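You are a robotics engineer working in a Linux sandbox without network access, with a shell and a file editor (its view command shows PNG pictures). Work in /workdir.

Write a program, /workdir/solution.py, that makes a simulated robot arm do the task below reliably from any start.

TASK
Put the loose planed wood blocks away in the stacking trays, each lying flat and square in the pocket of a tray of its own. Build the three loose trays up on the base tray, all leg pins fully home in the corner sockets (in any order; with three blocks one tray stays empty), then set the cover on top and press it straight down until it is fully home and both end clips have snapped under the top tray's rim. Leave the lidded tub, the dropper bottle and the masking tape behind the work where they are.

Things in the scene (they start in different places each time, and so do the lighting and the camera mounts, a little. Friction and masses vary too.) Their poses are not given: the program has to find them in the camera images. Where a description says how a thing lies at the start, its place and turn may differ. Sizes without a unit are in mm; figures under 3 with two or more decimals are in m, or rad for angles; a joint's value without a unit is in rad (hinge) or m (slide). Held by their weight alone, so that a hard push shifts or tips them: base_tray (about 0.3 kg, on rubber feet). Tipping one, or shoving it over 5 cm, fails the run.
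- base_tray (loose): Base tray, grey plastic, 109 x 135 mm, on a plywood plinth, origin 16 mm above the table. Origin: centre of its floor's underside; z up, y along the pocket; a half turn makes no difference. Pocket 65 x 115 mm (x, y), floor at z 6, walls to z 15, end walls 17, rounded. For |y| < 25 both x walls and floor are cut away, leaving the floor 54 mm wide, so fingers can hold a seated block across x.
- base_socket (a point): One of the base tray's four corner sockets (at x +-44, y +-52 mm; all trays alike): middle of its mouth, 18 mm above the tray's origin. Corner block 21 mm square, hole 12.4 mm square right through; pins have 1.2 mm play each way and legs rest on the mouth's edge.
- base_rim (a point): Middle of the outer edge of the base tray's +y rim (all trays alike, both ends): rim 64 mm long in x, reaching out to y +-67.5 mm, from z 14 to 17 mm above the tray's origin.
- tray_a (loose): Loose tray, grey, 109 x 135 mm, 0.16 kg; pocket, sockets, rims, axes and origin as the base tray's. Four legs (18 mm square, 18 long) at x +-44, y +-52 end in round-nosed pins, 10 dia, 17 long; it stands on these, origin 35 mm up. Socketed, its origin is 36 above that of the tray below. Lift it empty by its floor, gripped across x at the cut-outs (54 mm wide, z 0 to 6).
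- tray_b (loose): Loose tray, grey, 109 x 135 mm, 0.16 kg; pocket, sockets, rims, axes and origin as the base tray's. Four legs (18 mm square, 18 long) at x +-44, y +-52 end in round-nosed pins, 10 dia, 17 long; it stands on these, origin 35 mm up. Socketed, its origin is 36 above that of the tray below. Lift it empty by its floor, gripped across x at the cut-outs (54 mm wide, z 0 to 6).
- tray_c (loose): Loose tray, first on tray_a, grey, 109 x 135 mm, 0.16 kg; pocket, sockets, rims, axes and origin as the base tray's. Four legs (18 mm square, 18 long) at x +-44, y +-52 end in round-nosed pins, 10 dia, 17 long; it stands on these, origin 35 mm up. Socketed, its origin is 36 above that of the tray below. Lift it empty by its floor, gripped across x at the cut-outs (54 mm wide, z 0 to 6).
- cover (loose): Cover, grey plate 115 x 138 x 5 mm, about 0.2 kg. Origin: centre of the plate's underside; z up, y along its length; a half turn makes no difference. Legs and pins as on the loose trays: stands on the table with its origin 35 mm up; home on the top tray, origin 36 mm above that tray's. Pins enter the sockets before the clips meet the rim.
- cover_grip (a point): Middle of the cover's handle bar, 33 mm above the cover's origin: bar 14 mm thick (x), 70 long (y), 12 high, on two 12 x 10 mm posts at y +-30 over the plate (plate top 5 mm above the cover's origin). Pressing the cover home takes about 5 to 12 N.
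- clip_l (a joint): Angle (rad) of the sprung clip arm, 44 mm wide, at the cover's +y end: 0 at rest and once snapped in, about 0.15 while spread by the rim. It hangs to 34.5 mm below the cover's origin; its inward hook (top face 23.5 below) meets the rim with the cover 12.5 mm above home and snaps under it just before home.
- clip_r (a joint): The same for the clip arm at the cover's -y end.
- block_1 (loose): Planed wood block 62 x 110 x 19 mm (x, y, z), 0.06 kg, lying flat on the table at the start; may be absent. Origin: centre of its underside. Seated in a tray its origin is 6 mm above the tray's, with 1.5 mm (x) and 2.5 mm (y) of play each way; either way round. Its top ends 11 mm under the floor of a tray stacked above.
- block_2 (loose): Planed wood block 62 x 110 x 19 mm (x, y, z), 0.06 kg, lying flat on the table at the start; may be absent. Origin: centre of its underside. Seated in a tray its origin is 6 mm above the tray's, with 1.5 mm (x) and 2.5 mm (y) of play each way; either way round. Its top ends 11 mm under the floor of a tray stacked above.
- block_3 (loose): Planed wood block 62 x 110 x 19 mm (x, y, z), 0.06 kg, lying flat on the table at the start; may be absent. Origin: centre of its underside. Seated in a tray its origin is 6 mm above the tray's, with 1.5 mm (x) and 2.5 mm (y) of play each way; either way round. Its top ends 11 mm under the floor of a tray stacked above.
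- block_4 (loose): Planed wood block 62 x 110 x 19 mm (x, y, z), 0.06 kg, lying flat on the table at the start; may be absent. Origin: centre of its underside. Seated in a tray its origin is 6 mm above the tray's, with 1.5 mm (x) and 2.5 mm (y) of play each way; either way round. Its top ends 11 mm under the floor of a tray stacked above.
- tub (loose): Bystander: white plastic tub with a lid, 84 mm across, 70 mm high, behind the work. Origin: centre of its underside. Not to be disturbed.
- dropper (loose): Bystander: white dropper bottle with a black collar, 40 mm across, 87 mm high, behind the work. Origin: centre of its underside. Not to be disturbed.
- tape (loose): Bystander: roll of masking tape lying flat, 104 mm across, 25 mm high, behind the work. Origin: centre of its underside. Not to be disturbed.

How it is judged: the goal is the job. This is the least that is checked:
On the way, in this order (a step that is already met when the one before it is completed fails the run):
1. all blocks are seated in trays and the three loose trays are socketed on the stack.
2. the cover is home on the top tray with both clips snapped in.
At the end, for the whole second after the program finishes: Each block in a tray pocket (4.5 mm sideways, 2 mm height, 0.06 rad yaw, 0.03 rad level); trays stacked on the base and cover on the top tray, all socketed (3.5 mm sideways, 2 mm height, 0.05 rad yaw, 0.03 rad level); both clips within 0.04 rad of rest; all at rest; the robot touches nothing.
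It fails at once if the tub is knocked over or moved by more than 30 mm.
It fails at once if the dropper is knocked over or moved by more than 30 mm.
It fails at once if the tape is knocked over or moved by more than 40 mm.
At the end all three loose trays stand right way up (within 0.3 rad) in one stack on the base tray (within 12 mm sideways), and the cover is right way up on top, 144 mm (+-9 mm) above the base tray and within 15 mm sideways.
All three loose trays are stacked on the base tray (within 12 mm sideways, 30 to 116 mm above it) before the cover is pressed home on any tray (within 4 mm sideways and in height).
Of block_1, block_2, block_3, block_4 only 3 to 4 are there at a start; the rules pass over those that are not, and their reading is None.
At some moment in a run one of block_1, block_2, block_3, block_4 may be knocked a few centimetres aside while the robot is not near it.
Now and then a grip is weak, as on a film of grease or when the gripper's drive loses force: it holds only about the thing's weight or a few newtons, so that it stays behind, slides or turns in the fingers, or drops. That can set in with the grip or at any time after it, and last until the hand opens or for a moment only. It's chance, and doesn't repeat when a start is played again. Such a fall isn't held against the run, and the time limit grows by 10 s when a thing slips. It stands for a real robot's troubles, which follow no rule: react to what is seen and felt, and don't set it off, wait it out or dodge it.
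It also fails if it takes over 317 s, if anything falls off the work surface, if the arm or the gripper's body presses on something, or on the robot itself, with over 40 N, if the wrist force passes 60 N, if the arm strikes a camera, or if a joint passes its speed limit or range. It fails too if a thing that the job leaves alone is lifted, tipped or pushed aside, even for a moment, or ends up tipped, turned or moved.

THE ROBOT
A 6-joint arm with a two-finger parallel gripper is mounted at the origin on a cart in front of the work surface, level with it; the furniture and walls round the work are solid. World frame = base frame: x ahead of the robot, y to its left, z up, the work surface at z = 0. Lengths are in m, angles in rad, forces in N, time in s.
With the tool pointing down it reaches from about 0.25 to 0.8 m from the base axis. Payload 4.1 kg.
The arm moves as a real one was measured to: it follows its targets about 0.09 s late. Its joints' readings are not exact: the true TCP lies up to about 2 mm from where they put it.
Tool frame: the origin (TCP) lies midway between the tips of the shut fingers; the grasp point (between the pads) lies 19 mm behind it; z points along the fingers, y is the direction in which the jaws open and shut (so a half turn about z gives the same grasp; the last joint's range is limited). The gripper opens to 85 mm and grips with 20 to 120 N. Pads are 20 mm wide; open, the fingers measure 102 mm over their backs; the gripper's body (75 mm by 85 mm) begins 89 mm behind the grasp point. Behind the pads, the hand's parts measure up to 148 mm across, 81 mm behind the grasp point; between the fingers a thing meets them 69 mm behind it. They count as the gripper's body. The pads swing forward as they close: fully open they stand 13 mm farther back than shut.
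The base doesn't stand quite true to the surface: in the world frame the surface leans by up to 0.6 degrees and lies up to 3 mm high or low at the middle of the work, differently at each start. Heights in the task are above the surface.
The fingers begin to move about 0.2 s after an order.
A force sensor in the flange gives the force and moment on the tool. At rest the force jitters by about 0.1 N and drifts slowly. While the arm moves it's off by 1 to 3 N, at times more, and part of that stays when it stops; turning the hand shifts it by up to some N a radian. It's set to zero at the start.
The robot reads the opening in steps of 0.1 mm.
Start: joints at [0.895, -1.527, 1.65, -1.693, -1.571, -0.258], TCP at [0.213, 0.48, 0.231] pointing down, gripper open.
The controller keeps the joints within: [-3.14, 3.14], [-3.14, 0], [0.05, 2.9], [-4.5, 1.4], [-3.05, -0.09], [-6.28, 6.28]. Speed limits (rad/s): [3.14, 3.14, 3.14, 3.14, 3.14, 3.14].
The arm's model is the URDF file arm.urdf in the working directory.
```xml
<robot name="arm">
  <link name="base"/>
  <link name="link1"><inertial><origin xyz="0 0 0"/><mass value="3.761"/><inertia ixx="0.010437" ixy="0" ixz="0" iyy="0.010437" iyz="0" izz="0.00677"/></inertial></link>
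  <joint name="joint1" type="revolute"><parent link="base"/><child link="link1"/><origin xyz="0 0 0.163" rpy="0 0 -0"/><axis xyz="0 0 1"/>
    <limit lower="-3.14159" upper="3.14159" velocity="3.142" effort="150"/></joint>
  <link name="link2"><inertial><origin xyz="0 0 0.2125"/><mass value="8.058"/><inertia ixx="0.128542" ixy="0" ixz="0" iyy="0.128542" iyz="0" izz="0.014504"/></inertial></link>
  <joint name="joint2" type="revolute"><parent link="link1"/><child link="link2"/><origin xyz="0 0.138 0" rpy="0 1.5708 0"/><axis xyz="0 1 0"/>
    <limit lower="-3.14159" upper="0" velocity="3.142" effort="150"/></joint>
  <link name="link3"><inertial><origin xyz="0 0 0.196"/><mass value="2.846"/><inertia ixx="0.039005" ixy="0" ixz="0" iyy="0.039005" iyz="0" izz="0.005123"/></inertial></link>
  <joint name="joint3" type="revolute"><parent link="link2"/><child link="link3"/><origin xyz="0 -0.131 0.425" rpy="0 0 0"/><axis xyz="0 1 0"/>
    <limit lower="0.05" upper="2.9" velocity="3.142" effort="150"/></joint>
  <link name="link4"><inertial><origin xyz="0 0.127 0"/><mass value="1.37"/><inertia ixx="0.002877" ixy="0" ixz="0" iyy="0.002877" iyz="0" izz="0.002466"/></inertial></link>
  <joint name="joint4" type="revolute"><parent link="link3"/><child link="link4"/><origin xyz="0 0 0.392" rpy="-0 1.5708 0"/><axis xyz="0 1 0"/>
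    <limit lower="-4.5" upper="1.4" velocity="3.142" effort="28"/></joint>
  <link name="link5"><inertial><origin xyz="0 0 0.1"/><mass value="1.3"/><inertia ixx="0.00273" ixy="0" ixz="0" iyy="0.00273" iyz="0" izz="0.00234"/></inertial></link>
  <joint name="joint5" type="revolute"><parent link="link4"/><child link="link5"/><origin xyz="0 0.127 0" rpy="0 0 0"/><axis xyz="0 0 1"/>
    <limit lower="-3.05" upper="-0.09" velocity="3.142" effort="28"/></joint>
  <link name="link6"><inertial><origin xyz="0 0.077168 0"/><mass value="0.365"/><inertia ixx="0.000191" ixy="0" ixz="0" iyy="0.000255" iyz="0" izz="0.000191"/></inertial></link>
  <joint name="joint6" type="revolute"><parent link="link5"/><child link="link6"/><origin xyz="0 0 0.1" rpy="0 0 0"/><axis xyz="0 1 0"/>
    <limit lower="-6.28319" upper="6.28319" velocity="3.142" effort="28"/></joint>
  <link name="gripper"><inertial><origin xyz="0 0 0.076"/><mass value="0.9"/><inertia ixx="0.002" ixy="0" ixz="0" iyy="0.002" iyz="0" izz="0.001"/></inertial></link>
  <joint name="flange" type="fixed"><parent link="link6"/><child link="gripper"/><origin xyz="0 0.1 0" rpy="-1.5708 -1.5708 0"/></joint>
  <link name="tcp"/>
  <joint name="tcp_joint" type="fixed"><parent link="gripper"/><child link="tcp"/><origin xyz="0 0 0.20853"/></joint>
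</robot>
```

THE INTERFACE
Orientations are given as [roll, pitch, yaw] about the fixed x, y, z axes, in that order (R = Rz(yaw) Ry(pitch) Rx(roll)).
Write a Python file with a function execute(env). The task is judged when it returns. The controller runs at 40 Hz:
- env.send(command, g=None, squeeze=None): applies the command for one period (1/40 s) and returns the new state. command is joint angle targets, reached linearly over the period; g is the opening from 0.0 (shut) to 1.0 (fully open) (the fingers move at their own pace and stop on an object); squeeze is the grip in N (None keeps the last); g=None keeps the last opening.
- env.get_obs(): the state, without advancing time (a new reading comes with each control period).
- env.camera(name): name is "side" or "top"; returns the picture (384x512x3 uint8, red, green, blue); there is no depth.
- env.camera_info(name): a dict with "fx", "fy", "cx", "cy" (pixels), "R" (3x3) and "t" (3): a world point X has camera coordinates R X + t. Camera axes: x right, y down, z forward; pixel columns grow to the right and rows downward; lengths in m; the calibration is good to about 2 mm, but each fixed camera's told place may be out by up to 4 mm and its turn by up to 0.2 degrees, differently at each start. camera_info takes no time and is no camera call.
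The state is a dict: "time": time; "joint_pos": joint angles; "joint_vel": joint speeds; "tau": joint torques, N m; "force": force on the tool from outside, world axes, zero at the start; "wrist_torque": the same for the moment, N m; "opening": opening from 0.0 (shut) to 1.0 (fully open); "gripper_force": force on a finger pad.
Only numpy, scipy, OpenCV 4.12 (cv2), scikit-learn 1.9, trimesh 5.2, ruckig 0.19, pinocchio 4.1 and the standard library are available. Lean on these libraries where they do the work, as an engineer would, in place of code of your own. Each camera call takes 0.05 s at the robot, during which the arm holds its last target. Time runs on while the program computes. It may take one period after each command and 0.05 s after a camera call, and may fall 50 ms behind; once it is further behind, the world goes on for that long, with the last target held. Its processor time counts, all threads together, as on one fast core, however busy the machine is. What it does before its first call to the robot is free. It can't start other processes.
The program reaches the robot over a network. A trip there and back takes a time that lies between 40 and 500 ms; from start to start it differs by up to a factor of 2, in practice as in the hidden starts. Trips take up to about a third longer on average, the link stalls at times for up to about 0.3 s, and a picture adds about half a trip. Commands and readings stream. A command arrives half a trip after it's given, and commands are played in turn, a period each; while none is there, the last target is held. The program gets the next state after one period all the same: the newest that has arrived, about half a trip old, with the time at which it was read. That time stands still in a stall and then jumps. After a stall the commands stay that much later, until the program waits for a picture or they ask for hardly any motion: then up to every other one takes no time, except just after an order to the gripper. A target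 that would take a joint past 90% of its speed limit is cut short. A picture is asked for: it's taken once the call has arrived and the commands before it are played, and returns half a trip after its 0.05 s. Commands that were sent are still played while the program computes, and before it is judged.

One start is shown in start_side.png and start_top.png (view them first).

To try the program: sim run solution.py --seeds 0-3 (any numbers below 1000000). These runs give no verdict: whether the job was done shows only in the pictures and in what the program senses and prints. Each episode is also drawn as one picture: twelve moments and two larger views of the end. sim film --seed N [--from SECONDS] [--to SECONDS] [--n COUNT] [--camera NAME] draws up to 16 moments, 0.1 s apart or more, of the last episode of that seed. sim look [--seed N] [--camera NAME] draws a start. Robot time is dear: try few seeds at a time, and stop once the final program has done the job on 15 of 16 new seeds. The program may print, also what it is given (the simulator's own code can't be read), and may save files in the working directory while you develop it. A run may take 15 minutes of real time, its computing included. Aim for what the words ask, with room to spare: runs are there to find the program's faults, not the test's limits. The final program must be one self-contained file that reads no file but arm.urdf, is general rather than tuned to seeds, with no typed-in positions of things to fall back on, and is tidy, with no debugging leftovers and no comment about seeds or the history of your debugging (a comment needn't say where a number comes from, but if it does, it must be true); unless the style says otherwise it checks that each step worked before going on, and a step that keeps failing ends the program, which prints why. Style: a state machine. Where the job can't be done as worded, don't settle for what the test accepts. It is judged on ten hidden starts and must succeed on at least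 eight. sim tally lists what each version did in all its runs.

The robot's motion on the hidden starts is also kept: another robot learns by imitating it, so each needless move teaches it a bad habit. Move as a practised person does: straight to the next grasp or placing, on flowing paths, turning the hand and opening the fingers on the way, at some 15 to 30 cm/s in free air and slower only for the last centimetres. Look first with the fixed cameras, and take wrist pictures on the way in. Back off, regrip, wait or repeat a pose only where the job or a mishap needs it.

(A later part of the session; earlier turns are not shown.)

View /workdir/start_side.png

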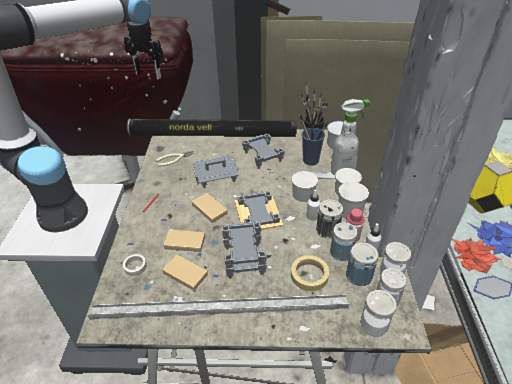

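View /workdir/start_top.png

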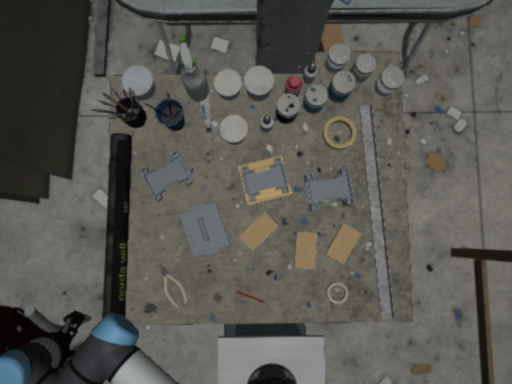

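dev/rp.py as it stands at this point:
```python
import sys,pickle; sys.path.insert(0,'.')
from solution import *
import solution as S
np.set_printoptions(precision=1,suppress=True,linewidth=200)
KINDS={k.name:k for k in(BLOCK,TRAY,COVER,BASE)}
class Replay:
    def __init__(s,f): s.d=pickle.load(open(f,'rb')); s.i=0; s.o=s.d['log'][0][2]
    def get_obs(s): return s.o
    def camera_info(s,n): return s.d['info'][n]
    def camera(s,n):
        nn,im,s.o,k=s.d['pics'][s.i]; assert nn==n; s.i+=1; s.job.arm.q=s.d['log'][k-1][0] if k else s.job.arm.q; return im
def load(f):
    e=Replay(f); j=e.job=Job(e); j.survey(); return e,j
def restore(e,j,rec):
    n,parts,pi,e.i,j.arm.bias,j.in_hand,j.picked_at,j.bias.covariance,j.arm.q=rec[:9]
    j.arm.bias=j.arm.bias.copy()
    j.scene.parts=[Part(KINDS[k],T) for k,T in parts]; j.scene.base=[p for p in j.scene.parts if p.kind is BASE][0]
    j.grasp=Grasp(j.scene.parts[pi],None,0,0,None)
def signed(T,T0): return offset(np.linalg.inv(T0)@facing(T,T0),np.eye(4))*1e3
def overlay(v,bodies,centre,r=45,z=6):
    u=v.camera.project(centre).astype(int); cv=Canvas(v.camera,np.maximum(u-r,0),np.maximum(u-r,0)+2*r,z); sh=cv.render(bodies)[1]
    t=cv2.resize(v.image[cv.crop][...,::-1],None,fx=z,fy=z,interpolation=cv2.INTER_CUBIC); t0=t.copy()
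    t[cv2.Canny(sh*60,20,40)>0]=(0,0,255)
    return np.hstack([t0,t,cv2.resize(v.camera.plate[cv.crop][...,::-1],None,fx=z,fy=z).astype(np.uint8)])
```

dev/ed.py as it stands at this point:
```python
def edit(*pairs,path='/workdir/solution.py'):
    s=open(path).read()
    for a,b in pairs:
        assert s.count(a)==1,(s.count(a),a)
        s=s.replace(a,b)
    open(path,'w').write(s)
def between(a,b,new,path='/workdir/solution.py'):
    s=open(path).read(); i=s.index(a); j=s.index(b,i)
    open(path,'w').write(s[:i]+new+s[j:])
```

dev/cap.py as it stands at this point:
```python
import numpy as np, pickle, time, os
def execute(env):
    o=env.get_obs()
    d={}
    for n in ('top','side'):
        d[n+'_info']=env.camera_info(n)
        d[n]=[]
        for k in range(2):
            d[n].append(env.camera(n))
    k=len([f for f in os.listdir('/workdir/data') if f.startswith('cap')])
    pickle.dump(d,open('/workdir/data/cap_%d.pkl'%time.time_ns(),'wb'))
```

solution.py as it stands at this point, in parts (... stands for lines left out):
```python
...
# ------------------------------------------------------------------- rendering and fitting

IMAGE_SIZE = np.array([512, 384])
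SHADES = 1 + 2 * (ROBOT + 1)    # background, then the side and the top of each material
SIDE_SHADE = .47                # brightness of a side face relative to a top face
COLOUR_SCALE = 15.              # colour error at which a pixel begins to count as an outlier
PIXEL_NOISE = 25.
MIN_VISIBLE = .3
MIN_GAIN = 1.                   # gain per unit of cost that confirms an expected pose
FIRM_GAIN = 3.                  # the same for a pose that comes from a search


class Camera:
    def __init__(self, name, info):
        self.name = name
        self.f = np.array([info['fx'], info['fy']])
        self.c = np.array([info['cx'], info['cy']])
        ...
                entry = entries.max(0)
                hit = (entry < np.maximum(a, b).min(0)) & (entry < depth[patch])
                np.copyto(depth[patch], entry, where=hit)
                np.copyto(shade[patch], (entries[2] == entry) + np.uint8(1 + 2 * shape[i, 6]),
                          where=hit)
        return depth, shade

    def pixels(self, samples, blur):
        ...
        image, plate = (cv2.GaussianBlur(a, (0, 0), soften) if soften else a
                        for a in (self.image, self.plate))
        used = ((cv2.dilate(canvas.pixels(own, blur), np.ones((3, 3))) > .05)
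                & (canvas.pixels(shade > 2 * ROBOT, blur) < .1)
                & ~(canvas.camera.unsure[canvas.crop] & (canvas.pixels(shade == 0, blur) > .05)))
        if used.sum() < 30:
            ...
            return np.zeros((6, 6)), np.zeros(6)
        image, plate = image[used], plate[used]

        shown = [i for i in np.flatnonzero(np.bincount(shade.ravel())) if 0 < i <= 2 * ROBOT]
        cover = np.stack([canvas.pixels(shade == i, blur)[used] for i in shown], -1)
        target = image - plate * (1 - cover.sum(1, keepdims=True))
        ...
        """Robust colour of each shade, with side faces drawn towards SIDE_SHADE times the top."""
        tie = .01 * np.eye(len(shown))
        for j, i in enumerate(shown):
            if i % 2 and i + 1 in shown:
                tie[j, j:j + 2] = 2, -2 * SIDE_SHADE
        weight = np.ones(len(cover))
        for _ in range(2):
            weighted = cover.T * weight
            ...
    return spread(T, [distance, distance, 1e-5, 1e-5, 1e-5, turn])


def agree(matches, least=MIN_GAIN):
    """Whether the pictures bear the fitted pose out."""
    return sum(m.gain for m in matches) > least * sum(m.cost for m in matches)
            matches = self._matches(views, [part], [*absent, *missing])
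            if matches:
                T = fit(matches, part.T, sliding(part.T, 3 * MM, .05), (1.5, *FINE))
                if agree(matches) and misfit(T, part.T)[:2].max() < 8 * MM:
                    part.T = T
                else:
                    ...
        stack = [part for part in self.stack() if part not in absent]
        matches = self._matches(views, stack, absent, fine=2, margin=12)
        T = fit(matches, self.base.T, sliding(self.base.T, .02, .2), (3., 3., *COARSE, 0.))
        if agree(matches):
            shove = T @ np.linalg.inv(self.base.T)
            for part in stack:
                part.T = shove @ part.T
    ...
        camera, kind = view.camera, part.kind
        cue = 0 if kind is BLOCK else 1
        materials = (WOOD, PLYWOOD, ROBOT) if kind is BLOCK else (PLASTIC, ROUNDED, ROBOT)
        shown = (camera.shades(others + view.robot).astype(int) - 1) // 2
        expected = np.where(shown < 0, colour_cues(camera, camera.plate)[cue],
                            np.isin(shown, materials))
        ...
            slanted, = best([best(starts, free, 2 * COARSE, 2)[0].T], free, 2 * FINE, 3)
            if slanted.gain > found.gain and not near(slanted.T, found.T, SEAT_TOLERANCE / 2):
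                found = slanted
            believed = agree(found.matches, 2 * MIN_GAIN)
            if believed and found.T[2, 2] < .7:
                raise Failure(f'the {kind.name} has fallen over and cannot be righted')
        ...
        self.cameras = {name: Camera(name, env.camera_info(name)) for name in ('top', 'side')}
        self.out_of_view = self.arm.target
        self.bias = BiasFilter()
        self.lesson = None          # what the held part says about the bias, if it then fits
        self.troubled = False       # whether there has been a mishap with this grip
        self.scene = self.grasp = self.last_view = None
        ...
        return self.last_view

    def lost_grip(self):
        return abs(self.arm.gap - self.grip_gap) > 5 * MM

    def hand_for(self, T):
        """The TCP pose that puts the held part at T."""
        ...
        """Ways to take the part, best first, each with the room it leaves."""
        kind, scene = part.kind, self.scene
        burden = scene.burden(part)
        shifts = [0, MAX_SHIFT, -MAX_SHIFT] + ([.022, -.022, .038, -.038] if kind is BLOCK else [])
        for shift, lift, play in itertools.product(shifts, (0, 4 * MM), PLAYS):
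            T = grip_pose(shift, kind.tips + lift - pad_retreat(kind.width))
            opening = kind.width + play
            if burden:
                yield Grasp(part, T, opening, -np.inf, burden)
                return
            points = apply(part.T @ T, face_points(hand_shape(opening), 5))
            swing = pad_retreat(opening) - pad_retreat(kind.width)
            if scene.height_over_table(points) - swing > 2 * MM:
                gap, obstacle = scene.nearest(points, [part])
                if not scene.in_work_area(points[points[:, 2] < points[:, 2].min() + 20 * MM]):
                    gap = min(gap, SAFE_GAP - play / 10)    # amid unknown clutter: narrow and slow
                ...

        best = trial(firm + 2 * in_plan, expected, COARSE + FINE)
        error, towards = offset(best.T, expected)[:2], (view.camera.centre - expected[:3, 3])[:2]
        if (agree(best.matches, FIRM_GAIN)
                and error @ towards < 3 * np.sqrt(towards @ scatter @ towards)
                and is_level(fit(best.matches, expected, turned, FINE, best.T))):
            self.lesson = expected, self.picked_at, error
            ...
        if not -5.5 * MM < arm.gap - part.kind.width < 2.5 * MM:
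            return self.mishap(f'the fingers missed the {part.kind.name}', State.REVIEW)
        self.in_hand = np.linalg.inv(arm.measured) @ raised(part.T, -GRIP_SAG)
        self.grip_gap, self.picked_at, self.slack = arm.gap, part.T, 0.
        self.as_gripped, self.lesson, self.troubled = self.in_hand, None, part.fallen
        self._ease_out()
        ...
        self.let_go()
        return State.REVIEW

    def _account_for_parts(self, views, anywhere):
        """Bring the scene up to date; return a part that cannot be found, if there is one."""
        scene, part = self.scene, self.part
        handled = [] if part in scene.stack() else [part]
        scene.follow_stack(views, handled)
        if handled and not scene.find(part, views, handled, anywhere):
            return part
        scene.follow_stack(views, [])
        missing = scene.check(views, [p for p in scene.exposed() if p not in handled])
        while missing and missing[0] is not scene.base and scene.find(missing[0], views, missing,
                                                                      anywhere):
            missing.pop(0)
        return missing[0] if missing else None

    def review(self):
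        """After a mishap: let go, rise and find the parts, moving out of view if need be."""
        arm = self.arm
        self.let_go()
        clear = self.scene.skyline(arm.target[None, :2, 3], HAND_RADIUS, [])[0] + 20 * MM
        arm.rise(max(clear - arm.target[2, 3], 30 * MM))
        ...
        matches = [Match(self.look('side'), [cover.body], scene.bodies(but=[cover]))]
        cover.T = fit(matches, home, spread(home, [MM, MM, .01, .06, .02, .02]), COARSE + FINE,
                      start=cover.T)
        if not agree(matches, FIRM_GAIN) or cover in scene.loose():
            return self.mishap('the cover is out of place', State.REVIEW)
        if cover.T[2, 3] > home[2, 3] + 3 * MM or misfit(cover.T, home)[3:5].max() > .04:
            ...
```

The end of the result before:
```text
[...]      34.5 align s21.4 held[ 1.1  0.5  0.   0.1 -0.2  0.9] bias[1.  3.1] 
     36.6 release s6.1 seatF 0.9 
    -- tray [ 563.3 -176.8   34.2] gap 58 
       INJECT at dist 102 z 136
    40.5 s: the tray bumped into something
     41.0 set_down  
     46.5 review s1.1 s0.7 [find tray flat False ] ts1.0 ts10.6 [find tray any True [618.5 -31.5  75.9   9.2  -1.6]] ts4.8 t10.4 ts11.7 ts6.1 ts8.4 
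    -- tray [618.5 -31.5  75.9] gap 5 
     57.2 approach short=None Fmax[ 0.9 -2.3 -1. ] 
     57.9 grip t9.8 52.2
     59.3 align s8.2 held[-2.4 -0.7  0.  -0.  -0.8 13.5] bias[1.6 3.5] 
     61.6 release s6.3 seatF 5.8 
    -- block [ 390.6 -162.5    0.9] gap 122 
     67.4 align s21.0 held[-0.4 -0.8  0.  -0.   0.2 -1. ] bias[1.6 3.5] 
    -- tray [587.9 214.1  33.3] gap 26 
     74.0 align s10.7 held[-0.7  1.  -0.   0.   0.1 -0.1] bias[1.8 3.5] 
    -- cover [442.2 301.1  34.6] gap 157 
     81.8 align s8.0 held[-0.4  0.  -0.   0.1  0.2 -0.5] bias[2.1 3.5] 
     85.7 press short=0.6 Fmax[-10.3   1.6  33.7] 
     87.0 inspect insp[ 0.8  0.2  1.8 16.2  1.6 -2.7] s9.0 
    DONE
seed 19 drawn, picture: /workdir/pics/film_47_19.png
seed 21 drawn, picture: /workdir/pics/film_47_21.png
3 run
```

```bash
cd /workdir; cat > dev/t18.py <<'E'
from rp import *
rows=[]
e,j=load('data/drop_207229.pkl'); e.i=0
def full(j,bodies):
    r=[]
    for n in('top','side'):
        v=j.look(n); cv=Canvas(v.camera,np.array([110,110]),np.array([400,310]),3); sh=cv.render(bodies)[1]
        t=cv2.resize(v.image[cv.crop][...,::-1],None,fx=3,fy=3,interpolation=cv2.INTER_CUBIC)
        t[cv2.Canny((sh>0).astype(np.uint8)*255,50,100)>0]=(0,0,255); r.append(t)
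    return np.hstack(r)
rows.append(full(j,j.scene.bodies())); e.i=0; V=[j.look(n) for n in j.cameras]
for p in j.scene.parts:
    o=[]
    for v in V: m=Match(v,[p.body],j.scene.bodies([p])); m.compare(p.T); o+=[round(m.cost),round(m.gain)]
    print(p.kind.name,p.T[:3,3]*1e3,o)
e,j=load('data/drop_207226.pkl'); recs=[r for r in e.d['extra']['rev'] if r[0]=='review']; restore(e,j,recs[0]); e.i+=2
rows.append(full(j,j.scene.bodies()))
cv2.imwrite('/tmp/a.png',np.vstack(rows))
E
OMP_NUM_THREADS=1 python dev/t18.py
```

View /tmp/a.png

```text
Traceback (most recent call last):
  File "/workdir/dev/t18.py", line 3, in <module>
    e,j=load('data/drop_207229.pkl'); e.i=0
        ~~~~^^^^^^^^^^^^^^^^^^^^^^^^
  File "/workdir/dev/rp.py", line 13, in load
    e=Replay(f); j=e.job=Job(e); j.survey(); return e,j
  File "/workdir/dev/rp.py", line 7, in __init__
    def __init__(s,f): s.d=pickle.load(open(f,'rb')); s.i=0; s.o=s.d['log'][0][2]
                                                                 ~~~~~~~~~~^^^
IndexError: list index out of range
```

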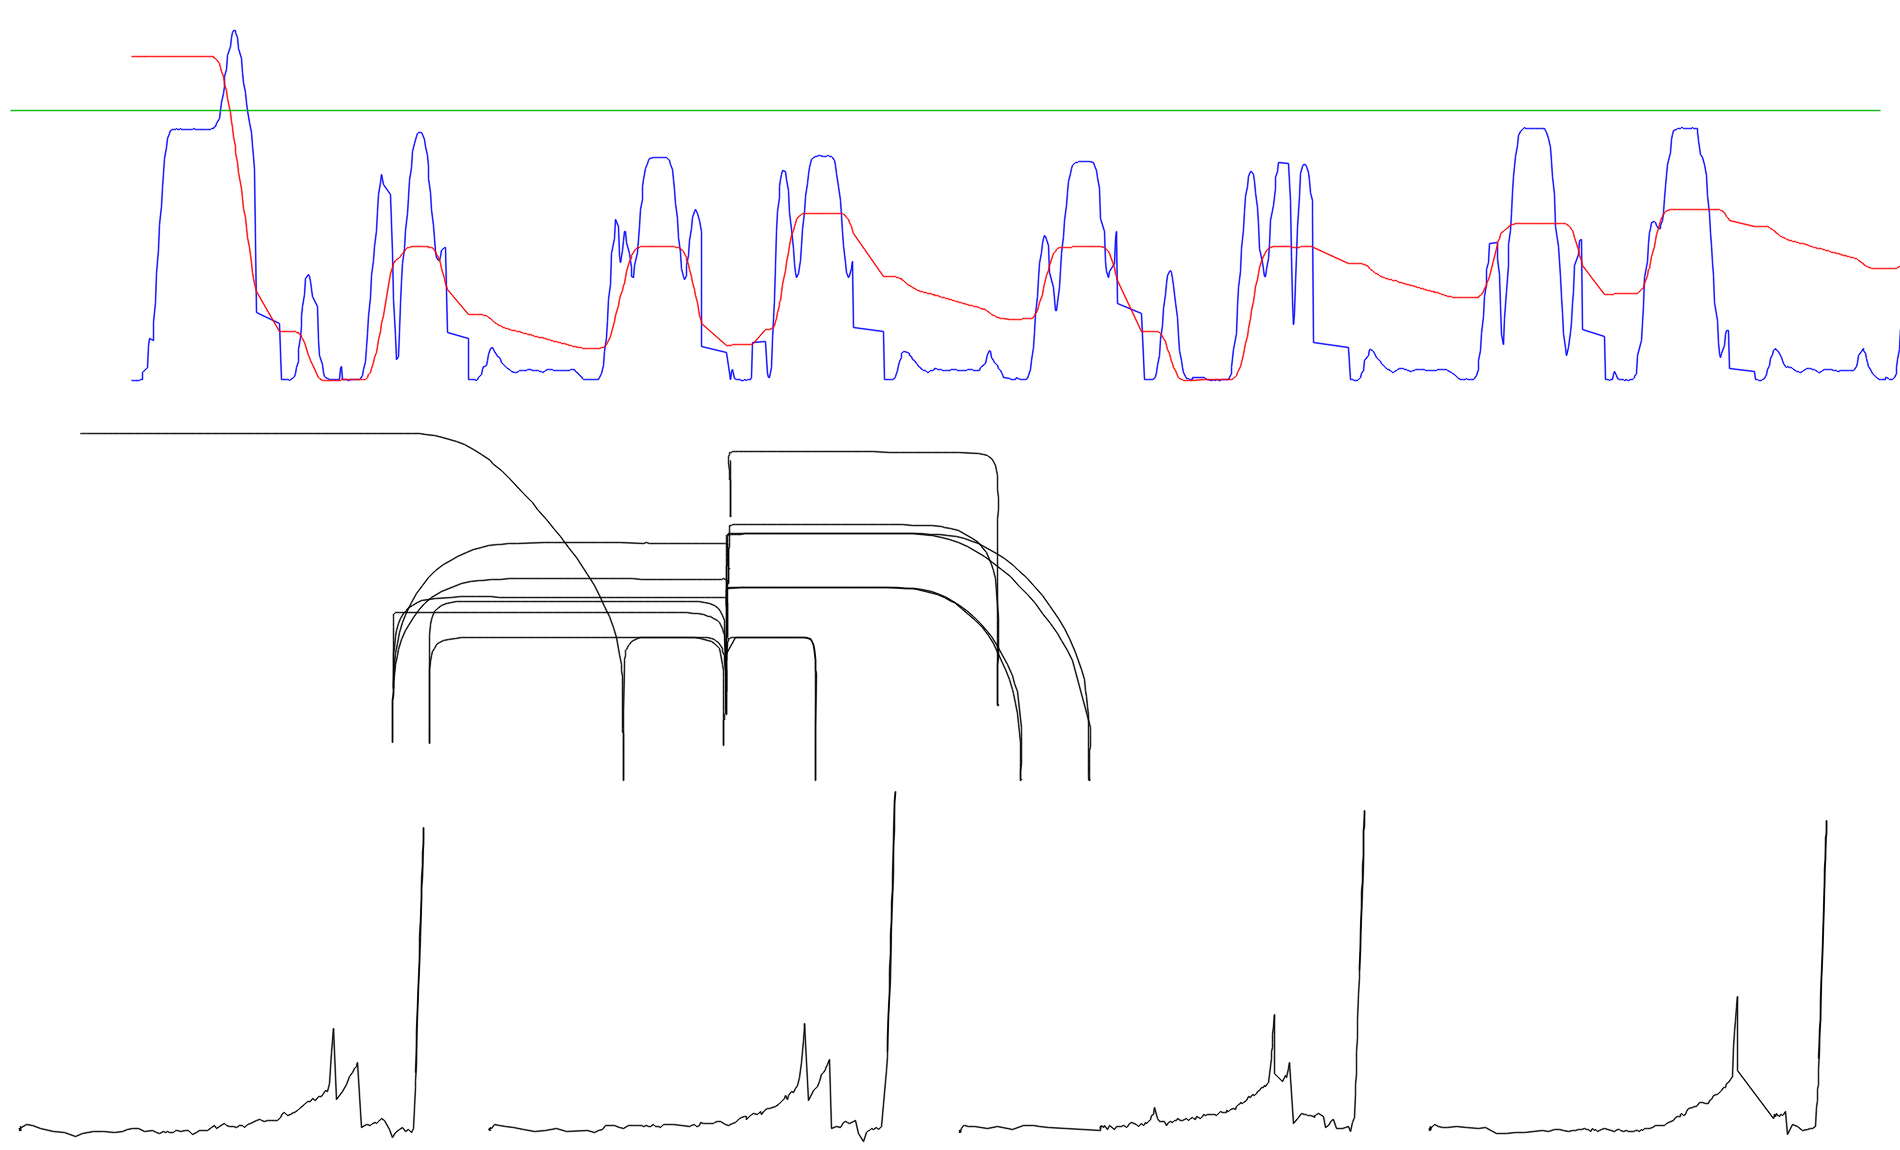

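```bash
cd /workdir; sed -i "s/s.o=s.d\['log'\]\[0\]\[2\]/s.o=s.d['pics'][0][2]/" dev/rp.py; OMP_NUM_THREADS=1 python dev/t18.py
```

View /tmp/a.png

```text
0.5 s: the cameras disagree on where the parts are
block [ 453.6 -140.6    1.5] [63, 746, 209, 1154]
block [403.8 108.9  -1.2] [75, 928, 271, 768]
block [ 435.7 -246.3    2.6] [69, 697, 299, 1156]
block [435.6 -19.2   0.2] [88, 921, 195, 997]
base tray [589.9  50.1  15.7] [244, 1818, 369, 1714]
cover [505.5 282.5  32.1] [89, 979, 176, 965]
tray [ 610.2 -150.3   36.9] [101, 1027, 294, 1746]
tray [683.9 215.8  69.1] [98, 60, 257, 283]
tray [683.9 215.4  33.1] [44, 41, 196, 338]
```

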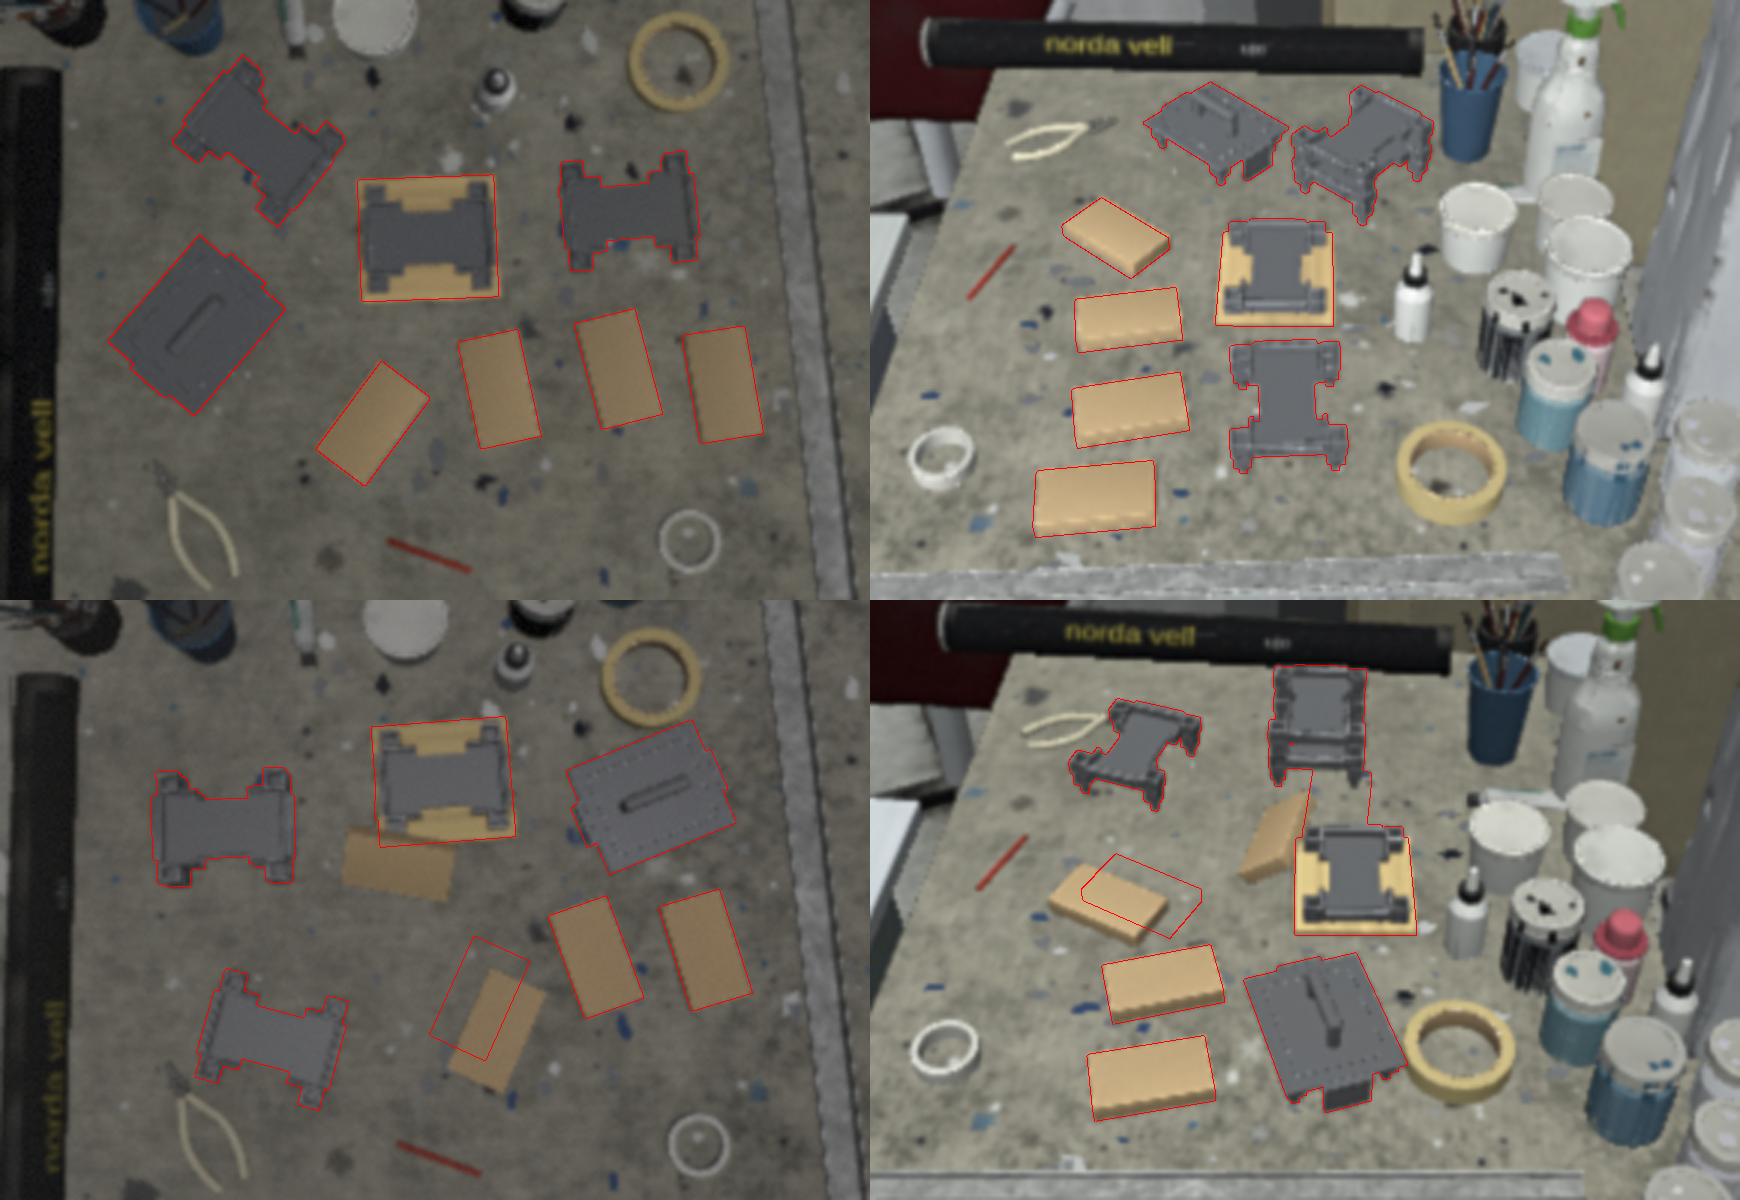

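```bash
cd /workdir; python - <<'E'
import sys; sys.path.insert(0,'dev')
from ed import *
between("    def _account_for_parts","    def review",'''    def _account_for_parts(self, views, anywhere):
        """Bring the scene up to date; return a part that cannot be found, if there is one."""
        scene = self.scene
        missing = [] if self.part in scene.stack() else [self.part]
        missing += scene.check(views, [p for p in scene.exposed()[1:] if p not in missing], missing)
        scene.follow_stack(views, missing)
        while missing and scene.find(missing[0], views, missing, anywhere):
            missing.pop(0)
        if missing:
            return missing[0]
        scene.follow_stack(views, [])
        top = scene.stack()[-1]
        if scene.check(views, [top]) and (
                top is scene.base or not scene.find(top, views, [], anywhere)):
            return top
        return None

''')
between("MIN_GAIN = ","\n\nclass Camera",'''# Gain per unit of cost that confirms a part at rest, a part with one clear explanation, and
# a part that could be mistaken for something else.
SOME_GAIN, CLEAR_GAIN, FIRM_GAIN = .5, 1.5, 3.
''')
edit(("least=MIN_GAIN","least"),("2 * MIN_GAIN","CLEAR_GAIN"),
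("if agree(matches) and misfit","if agree(matches, SOME_GAIN) and misfit"),("        if agree(matches):\n            shove","        if agree(matches, CLEAR_GAIN):\n            shove"),
("if (agree(best.matches, FIRM_GAIN)\n","if (agree(best.matches, CLEAR_GAIN)\n"),
("if not agree(matches, FIRM_GAIN) or cover","if not agree(matches, CLEAR_GAIN) or cover"),
("""        return abs(self.arm.gap - self.grip_gap) > 5 * MM
""","""        self.dropped |= abs(self.arm.gap - self.grip_gap) > 5 * MM
        return self.dropped
"""),
("        self.lesson = None  ","        self.dropped = False\n        self.lesson = None  "),
("self.grip_gap, self.picked_at, self.slack = arm.gap, part.T, 0.","self.grip_gap, self.picked_at, self.slack, self.dropped = arm.gap, part.T, 0., False"),
("""        shifts = [0, MAX_SHIFT, -MAX_SHIFT] + ([.022, -.022, .038, -.038] if kind is BLOCK else [])
        for shift, lift, play in itertools.product(shifts, (0, 4 * MM), PLAYS):
""","""        shifts, lifts = [0, MAX_SHIFT, -MAX_SHIFT], [0, 4 * MM]
        if kind is BLOCK:
            shifts, lifts = shifts + [.022, -.022, .038, -.038], lifts + [8 * MM]
        for shift, lift, play in itertools.product(shifts, lifts, PLAYS):
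"""),
("""            swing = pad_retreat(opening) - pad_retreat(kind.width)
            if scene.height_over_table(points) - swing > 2 * MM:
""","""            gripping = apply(part.T @ T, corners(hand_shape(kind.width)))
            if scene.height_over_table(np.vstack([points, gripping])) > 3 * MM:
"""),
# three shades per material
("SHADES = 1 + 2 * (ROBOT + 1)    # background, then the side and the top of each material","SHADES = 1 + 3 * (ROBOT + 1)    # background, then the x, y and z faces of each material"),
("# brightness of a side face relative to a top face","# usual brightness of a side face relative to a top face"),
("""                np.copyto(shade[patch], (entries[2] == entry) + np.uint8(1 + 2 * shape[i, 6]),
                          where=hit)
""","""                face = np.maximum(entries[1] == entry, np.uint8(2) * (entries[2] == entry))
                np.copyto(shade[patch], face + np.uint8(1 + 3 * shape[i, 6]), where=hit)
"""),
("shade > 2 * ROBOT","shade > 3 * ROBOT"),("0 < i <= 2 * ROBOT","0 < i <= 3 * ROBOT"),(".astype(int) - 1) // 2",".astype(int) - 1) // 3"),
("""            if i % 2 and i + 1 in shown:
                tie[j, j:j + 2] = 2, -2 * SIDE_SHADE
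""","""            top = i + -i % 3
            if top != i and top in shown:
                tie[j, [j, shown.index(top)]] = 1, -SIDE_SHADE
"""),
)
E
cat > dev/cap.py <<'E'
import pickle, time
def execute(env):
    d={}
    for n in ('top','side'): d[n+'_info']=env.camera_info(n); d[n]=[env.camera(n)]
    pickle.dump(d,open('/workdir/data/cx_%d.pkl'%(time.time_ns()%10**12//1000),'wb'))
E
sim run dev/cap.py --seeds 20-79 | grep -c ran; cat > dev/t6b.py <<'E'
exec(open('dev/t6.py').read().split('op=S.Resp')[0])
from multiprocessing import Pool
L=[]
oa=S.agree
def ag(ms,l): L.append('%.1f'%(sum(m.gain for m in ms)/sum(m.cost for m in ms))); return oa(ms,l)
S.agree=ag
ol=S.linear_sum_assignment
def ls(a,maximize):
    r,c=ol(a,maximize); a=np.array(a); best=a[r,c].sum(); alt=[]
    for i,j in zip(r,c):
        b=a.copy(); b[i,j]=-9999; r2,c2=ol(b,True); alt.append(best-b[r2,c2].sum())
    L.append('m%.0f'%min(alt)); return r,c
S.linear_sum_assignment=ls
op=S.Response.peaks
def pk(s,*a):
    r=op(s,*a); L.append('['+' '.join('%.2f'%x[0] for x in r[-4 if len(r)==4 else 0:][:4])+']'); return r
S.Response.peaks=pk
def one(f):
    L.clear(); j=Job(Env(pickle.load(open(f,'rb'))))
    try:
        st=j.survey(); j.choose(); V=[j.look(n) for n in j.cameras]; w=[]
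        for part in j.scene.exposed():
            R=[fit([Match(v,[part.body],j.scene.bodies([part]))],part.T,sliding(part.T,.01,.1),FINE) for v in V]; w.append(np.abs(offset(*R)[:2]).max()*1e3)
        return f[-12:-4],st.name,' '.join(L),'dis %.1f'%max(w),'gap',min(round(max(j.best_grasp([p]).gap,-1)*1e3) for p in j.scene.exposed()[1:])
    except Failure as e: return f,'FAIL',e,L
F=sorted(glob.glob('data/cx_*.pkl'))
with Pool(4) as pool:
    for i,r in enumerate(pool.map(one,F)): print(i,*r)
T=[cv2.resize(pickle.load(open(f,'rb'))['side'][0][110:310,120:380,::-1],(200,154),interpolation=cv2.INTER_AREA) for f in F]
cv2.imwrite('/tmp/a.png',np.vstack([np.hstack(T[i:i+10]) for i in range(0,60,10)]))
E
OMP_NUM_THREADS=1 python dev/t6b.py
```

View /tmp/a.png

```text
60
0.0 s: the cameras disagree on where the parts are
0 01334346 SURVEY [0.98 0.96 0.94 0.93] [0.85] [0.85 0.45 0.44 0.41] m354 4.7 24.8 18.2 16.2 25.6 9.8 12.2 0.1 dis 4.4 gap 17
1 05691735 CHOOSE [0.98 0.97 0.95 0.46] [0.94] [0.88 0.86 0.50 0.49] m2333 6.5 24.6 20.0 20.3 12.4 8.7 7.0 dis 1.0 gap 18
2 06725087 CHOOSE [0.97 0.95 0.94 0.44] [0.86] [0.91 0.75 0.48 0.48] m1584 4.9 18.5 24.5 20.9 5.3 7.4 6.8 dis 0.7 gap 6
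3 09568910 CHOOSE [0.95 0.94 0.93 0.41] [0.87] [0.83 0.76 0.49 0.48] m2373 7.1 18.6 24.9 21.5 9.0 7.7 7.1 dis 1.5 gap 18
4 11536778 CHOOSE [0.95 0.95 0.94 0.94] [0.91] [0.84 0.66 0.46 0.43] m2559 5.5 22.1 16.6 25.9 26.1 9.9 9.4 5.1 dis 0.9 gap 14
5 15915098 CHOOSE [0.99 0.96 0.95 0.45] [0.94] [0.88 0.81 0.48 0.48] m1974 8.6 16.2 18.2 19.3 13.7 11.2 7.0 dis 0.2 gap 18
6 16829268 CHOOSE [0.99 0.96 0.95 0.94] [0.84] [0.86 0.82 0.48 0.47] m1984 5.5 20.1 14.1 17.1 19.8 8.2 9.7 3.8 dis 0.6 gap 10
7 19208019 CHOOSE [0.95 0.94 0.93 0.45] [0.93] [0.83 0.69 0.48 0.46] m1821 10.0 14.3 17.8 12.0 12.9 8.5 8.9 dis 0.5 gap 20
8 21142358 CHOOSE [0.96 0.95 0.95 0.43] [0.74] [0.86 0.79 0.49 0.47] m1681 10.1 14.5 32.4 20.3 8.7 12.4 2.9 dis 0.5 gap 21
9 25045088 CHOOSE [1.00 0.95 0.94 0.42] [0.86] [0.89 0.62 0.47 0.47] m2393 7.6 15.2 22.5 25.3 9.1 9.0 5.2 dis 0.7 gap 7
10 25800889 CHOOSE [0.95 0.95 0.95 0.94] [0.79] [0.85 0.76 0.46 0.44] m2205 6.7 19.3 16.1 32.7 16.9 8.5 13.1 3.6 dis 0.5 gap 15
11 29595883 CHOOSE [0.94 0.94 0.94 0.44] [0.85] [0.82 0.78 0.50 0.48] m3004 8.9 17.6 16.3 16.8 8.7 5.4 4.4 dis 1.1 gap 21
12 30332853 CHOOSE [0.98 0.95 0.94 0.44] [0.88] [0.87 0.81 0.50 0.48] m1385 4.8 17.3 17.4 15.6 5.3 8.7 2.8 dis 1.1 gap 21
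13 34563588 CHOOSE [0.96 0.93 0.93 0.46] [0.93] [0.86 0.71 0.48 0.47] m694 5.4 8.1 11.2 11.8 4.0 5.1 2.8 dis 0.8 gap 21
14 35794727 CHOOSE [0.99 0.96 0.94 0.93] [0.86] [0.86 0.66 0.48 0.46] m3321 7.4 16.8 20.7 22.3 17.6 10.5 8.9 5.2 dis 0.6 gap 21
15 39866862 CHOOSE [0.95 0.94 0.93 0.93] [0.91] [0.84 0.82 0.45 0.44] m2337 7.4 24.3 20.1 15.0 17.7 4.6 4.4 4.7 dis 0.7 gap 9
16 40297237 CHOOSE [0.94 0.93 0.93 0.93] [0.91] [0.82 0.72 0.49 0.48] m2256 5.7 17.5 26.7 22.4 12.3 8.9 4.8 4.5 dis 0.7 gap 5
17 44128527 CHOOSE [0.99 0.95 0.94 0.94] [0.90] [0.87 0.72 0.49 0.48] m2247 6.6 22.7 16.5 14.2 24.6 12.1 17.6 7.8 dis 0.9 gap 13
18 46344061 CHOOSE [0.98 0.96 0.94 0.43] [0.93] [0.91 0.64 0.48 0.47] m2552 7.1 16.4 21.8 16.5 8.0 6.8 4.4 dis 2.2 gap 5
19 50210066 CHOOSE [0.97 0.96 0.93 0.93] [0.90] [0.82 0.78 0.47 0.43] m1594 7.9 13.2 14.1 16.0 20.1 5.4 5.7 5.7 dis 0.6 gap 11
20 50328264 CHOOSE [0.97 0.97 0.96 0.45] [0.88] [0.90 0.61 0.49 0.49] m1094 11.2 17.6 18.2 20.6 7.1 13.4 7.1 dis 1.2 gap 21
21 54777636 CHOOSE [0.96 0.96 0.94 0.47] [0.92] [0.81 0.80 0.48 0.47] m1710 8.7 12.9 16.1 19.8 4.8 7.1 6.1 dis 1.8 gap 9
22 56897370 CHOOSE [0.95 0.95 0.93 0.43] [0.87] [0.86 0.62 0.50 0.49] m1523 6.8 20.0 23.2 15.8 7.7 10.2 3.3 dis 1.4 gap 21
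23 60671356 CHOOSE [0.97 0.96 0.95 0.92] [0.89] [0.87 0.77 0.47 0.45] m2357 8.2 18.3 19.1 22.1 16.4 7.1 6.9 4.4 dis 1.5 gap 21
24 61299230 CHOOSE [0.96 0.95 0.95 0.45] [0.90] [0.84 0.77 0.50 0.48] m771 7.3 11.4 16.8 13.9 5.4 6.1 4.2 dis 1.2 gap 13
25 65060811 CHOOSE [0.98 0.95 0.95 0.94] [0.87] [0.90 0.82 0.47 0.47] m1010 7.3 8.2 11.4 9.8 9.1 12.5 15.3 3.9 dis 1.8 gap 9
26 67188043 CHOOSE [0.95 0.94 0.94 0.94] [0.94] [0.89 0.69 0.48 0.47] m1573 5.8 18.3 14.1 11.3 19.3 5.8 7.5 5.3 dis 0.5 gap 11
27 69877102 CHOOSE [0.96 0.95 0.95 0.42] [0.82] [0.81 0.70 0.45 0.42] m2096 9.8 29.0 17.7 21.2 12.5 11.4 4.5 dis 0.6 gap 17
28 70960765 CHOOSE [0.94 0.93 0.93 0.44] [0.82] [0.91 0.84 0.49 0.45] m1770 4.5 22.7 18.2 23.3 9.2 13.9 6.7 dis 0.6 gap 4
29 25611324 CHOOSE [0.96 0.95 0.93 0.92] [0.89] [0.83 0.70 0.46 0.43] m1004 6.1 7.1 8.3 5.7 7.4 11.5 7.3 2.6 dis 1.1 gap 16
30 25659031 CHOOSE [0.95 0.94 0.93 0.43] [0.90] [0.87 0.71 0.48 0.47] m2183 8.2 18.3 18.1 13.9 6.1 8.8 2.9 dis 0.7 gap 7
31 30423785 CHOOSE [0.99 0.99 0.97 0.94] [0.87] [0.89 0.80 0.49 0.48] m1989 5.4 22.0 20.1 23.4 29.1 6.3 10.1 6.5 dis 0.6 gap 7
32 30489607 CHOOSE [0.98 0.95 0.93 0.92] [0.91] [0.93 0.68 0.52 0.50] m2356 8.0 11.4 12.2 17.4 13.2 9.2 10.8 4.8 dis 0.7 gap 21
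33 35881708 CHOOSE [0.99 0.96 0.96 0.42] [0.86] [0.76 0.70 0.43 0.42] m3207 8.2 20.3 14.0 17.2 11.6 7.7 4.6 dis 0.6 gap 21
34 36417044 CHOOSE [0.97 0.94 0.94 0.94] [0.94] [0.92 0.68 0.50 0.47] m1101 5.2 20.1 30.7 23.8 19.1 5.2 5.7 4.3 dis 0.8 gap 9
35 40276850 CHOOSE [0.94 0.94 0.94 0.41] [0.86] [0.87 0.66 0.49 0.48] m2375 6.5 24.9 16.8 21.6 6.6 8.9 4.7 dis 0.6 gap 16
36 40755588 CHOOSE [0.98 0.93 0.92 0.44] [0.86] [0.84 0.75 0.47 0.46] m2103 4.9 15.6 14.4 12.9 6.3 4.0 5.4 dis 0.5 gap 21
37 46248771 CHOOSE [0.99 0.98 0.96 0.93] [0.84] [0.80 0.68 0.49 0.47] m2733 7.0 13.7 17.1 17.3 23.7 8.6 10.2 4.3 dis 0.4 gap 6
38 46960311 CHOOSE [0.98 0.95 0.94 0.93] [0.93] [0.98 0.79 0.49 0.47] m1597 6.2 18.1 16.8 17.5 25.6 6.8 6.1 3.5 dis 0.7 gap 10
39 50941315 CHOOSE [0.96 0.95 0.94 0.45] [0.85] [0.71 0.67 0.49 0.47] m617 3.9 11.0 10.8 14.5 5.7 4.8 4.1 dis 0.6 gap 5
40 51583126 CHOOSE [0.98 0.94 0.94 0.44] [0.93] [0.90 0.78 0.44 0.44] m2776 5.9 20.5 18.7 18.5 7.2 9.7 5.7 dis 0.7 gap 16
41 56543007 CHOOSE [0.97 0.96 0.95 0.93] [0.88] [0.81 0.71 0.46 0.44] m2560 8.9 16.1 23.7 19.5 17.5 7.7 7.3 3.6 dis 0.3 gap 11
42 56925934 CHOOSE [0.97 0.97 0.97 0.95] [0.83] [0.88 0.67 0.51 0.49] m1783 7.7 22.1 18.0 20.1 18.7 8.2 9.2 6.4 dis 1.0 gap 11
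43 61149284 CHOOSE [0.95 0.95 0.95 0.45] [0.81] [0.93 0.83 0.47 0.46] m1766 8.3 17.8 23.0 18.8 6.8 10.5 6.4 dis 0.7 gap 14
44 61499771 CHOOSE [0.95 0.94 0.94 0.93] [0.85] [0.90 0.82 0.49 0.46] m1899 6.8 15.7 23.3 19.2 16.9 3.0 8.8 4.9 dis 0.6 gap 17
45 66397524 CHOOSE [0.95 0.95 0.92 0.42] [0.91] [0.90 0.68 0.49 0.47] m2668 6.7 18.9 18.0 25.9 8.5 7.8 5.7 dis 0.4 gap 5
46 66494798 CHOOSE [0.96 0.95 0.93 0.42] [0.87] [0.92 0.72 0.48 0.48] m2222 6.8 21.9 26.8 22.9 7.4 9.4 6.8 dis 0.7 gap 13
47 70632369 CHOOSE [0.95 0.95 0.93 0.42] [0.88] [0.85 0.67 0.48 0.48] m3339 4.7 16.2 18.7 19.9 8.9 5.0 4.4 dis 0.9 gap 21
48 71170072 CHOOSE [0.98 0.97 0.95 0.43] [0.89] [0.84 0.68 0.48 0.47] m1869 8.0 21.6 25.7 17.6 11.0 6.6 5.8 dis 0.6 gap 6
49 76075403 CHOOSE [0.97 0.95 0.94 0.47] [0.89] [0.92 0.72 0.50 0.48] m2249 8.5 17.2 18.7 32.4 9.0 8.3 6.9 dis 0.5 gap 21
50 77145384 CHOOSE [0.95 0.94 0.93 0.42] [0.86] [0.91 0.76 0.48 0.48] m2179 6.2 23.8 21.7 13.7 6.8 6.9 6.0 dis 0.8 gap 21
51 80961485 CHOOSE [0.95 0.94 0.93 0.43] [0.80] [0.82 0.71 0.48 0.47] m1730 7.2 20.3 20.2 15.0 8.2 12.1 5.4 dis 0.6 gap 21
52 81311055 CHOOSE [0.99 0.96 0.95 0.45] [0.91] [0.88 0.79 0.45 0.42] m1953 5.3 15.6 18.0 19.6 6.1 7.4 3.5 dis 0.6 gap 21
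53 85524506 CHOOSE [0.95 0.95 0.95 0.45] [0.92] [0.87 0.75 0.48 0.47] m1591 5.2 17.4 23.7 21.5 7.4 9.7 4.0 dis 0.7 gap 5
54 87231459 CHOOSE [0.96 0.94 0.94 0.47] [0.89] [0.89 0.79 0.49 0.48] m1555 7.5 14.6 10.8 13.8 12.9 9.1 7.7 dis 0.5 gap 15
55 89687728 CHOOSE [0.94 0.93 0.93 0.45] [0.79] [0.95 0.79 0.47 0.46] m1722 5.7 27.3 23.2 17.3 5.7 6.7 4.2 dis 1.2 gap 21
56 91807259 CHOOSE [0.96 0.96 0.95 0.94] [0.84] [0.84 0.81 0.50 0.47] m2330 9.4 20.5 20.5 22.6 21.9 8.5 7.6 4.4 dis 0.5 gap 21
57 96345001 CHOOSE [0.95 0.95 0.94 0.94] [0.83] [0.87 0.83 0.43 0.42] m2151 6.9 19.6 23.9 17.6 14.7 4.4 7.7 4.8 dis 0.4 gap 21
58 96797840 CHOOSE [0.97 0.96 0.95 0.93] [0.88] [0.89 0.71 0.49 0.47] m2264 6.3 18.5 18.1 19.7 25.1 5.4 9.0 7.9 dis 0.7 gap 14
59 99813171 CHOOSE [0.95 0.94 0.94 0.94] [0.91] [0.91 0.71 0.50 0.47] m2766 8.8 17.7 21.7 14.2 13.4 7.0 9.1 4.0 dis 0.7 gap 17
```

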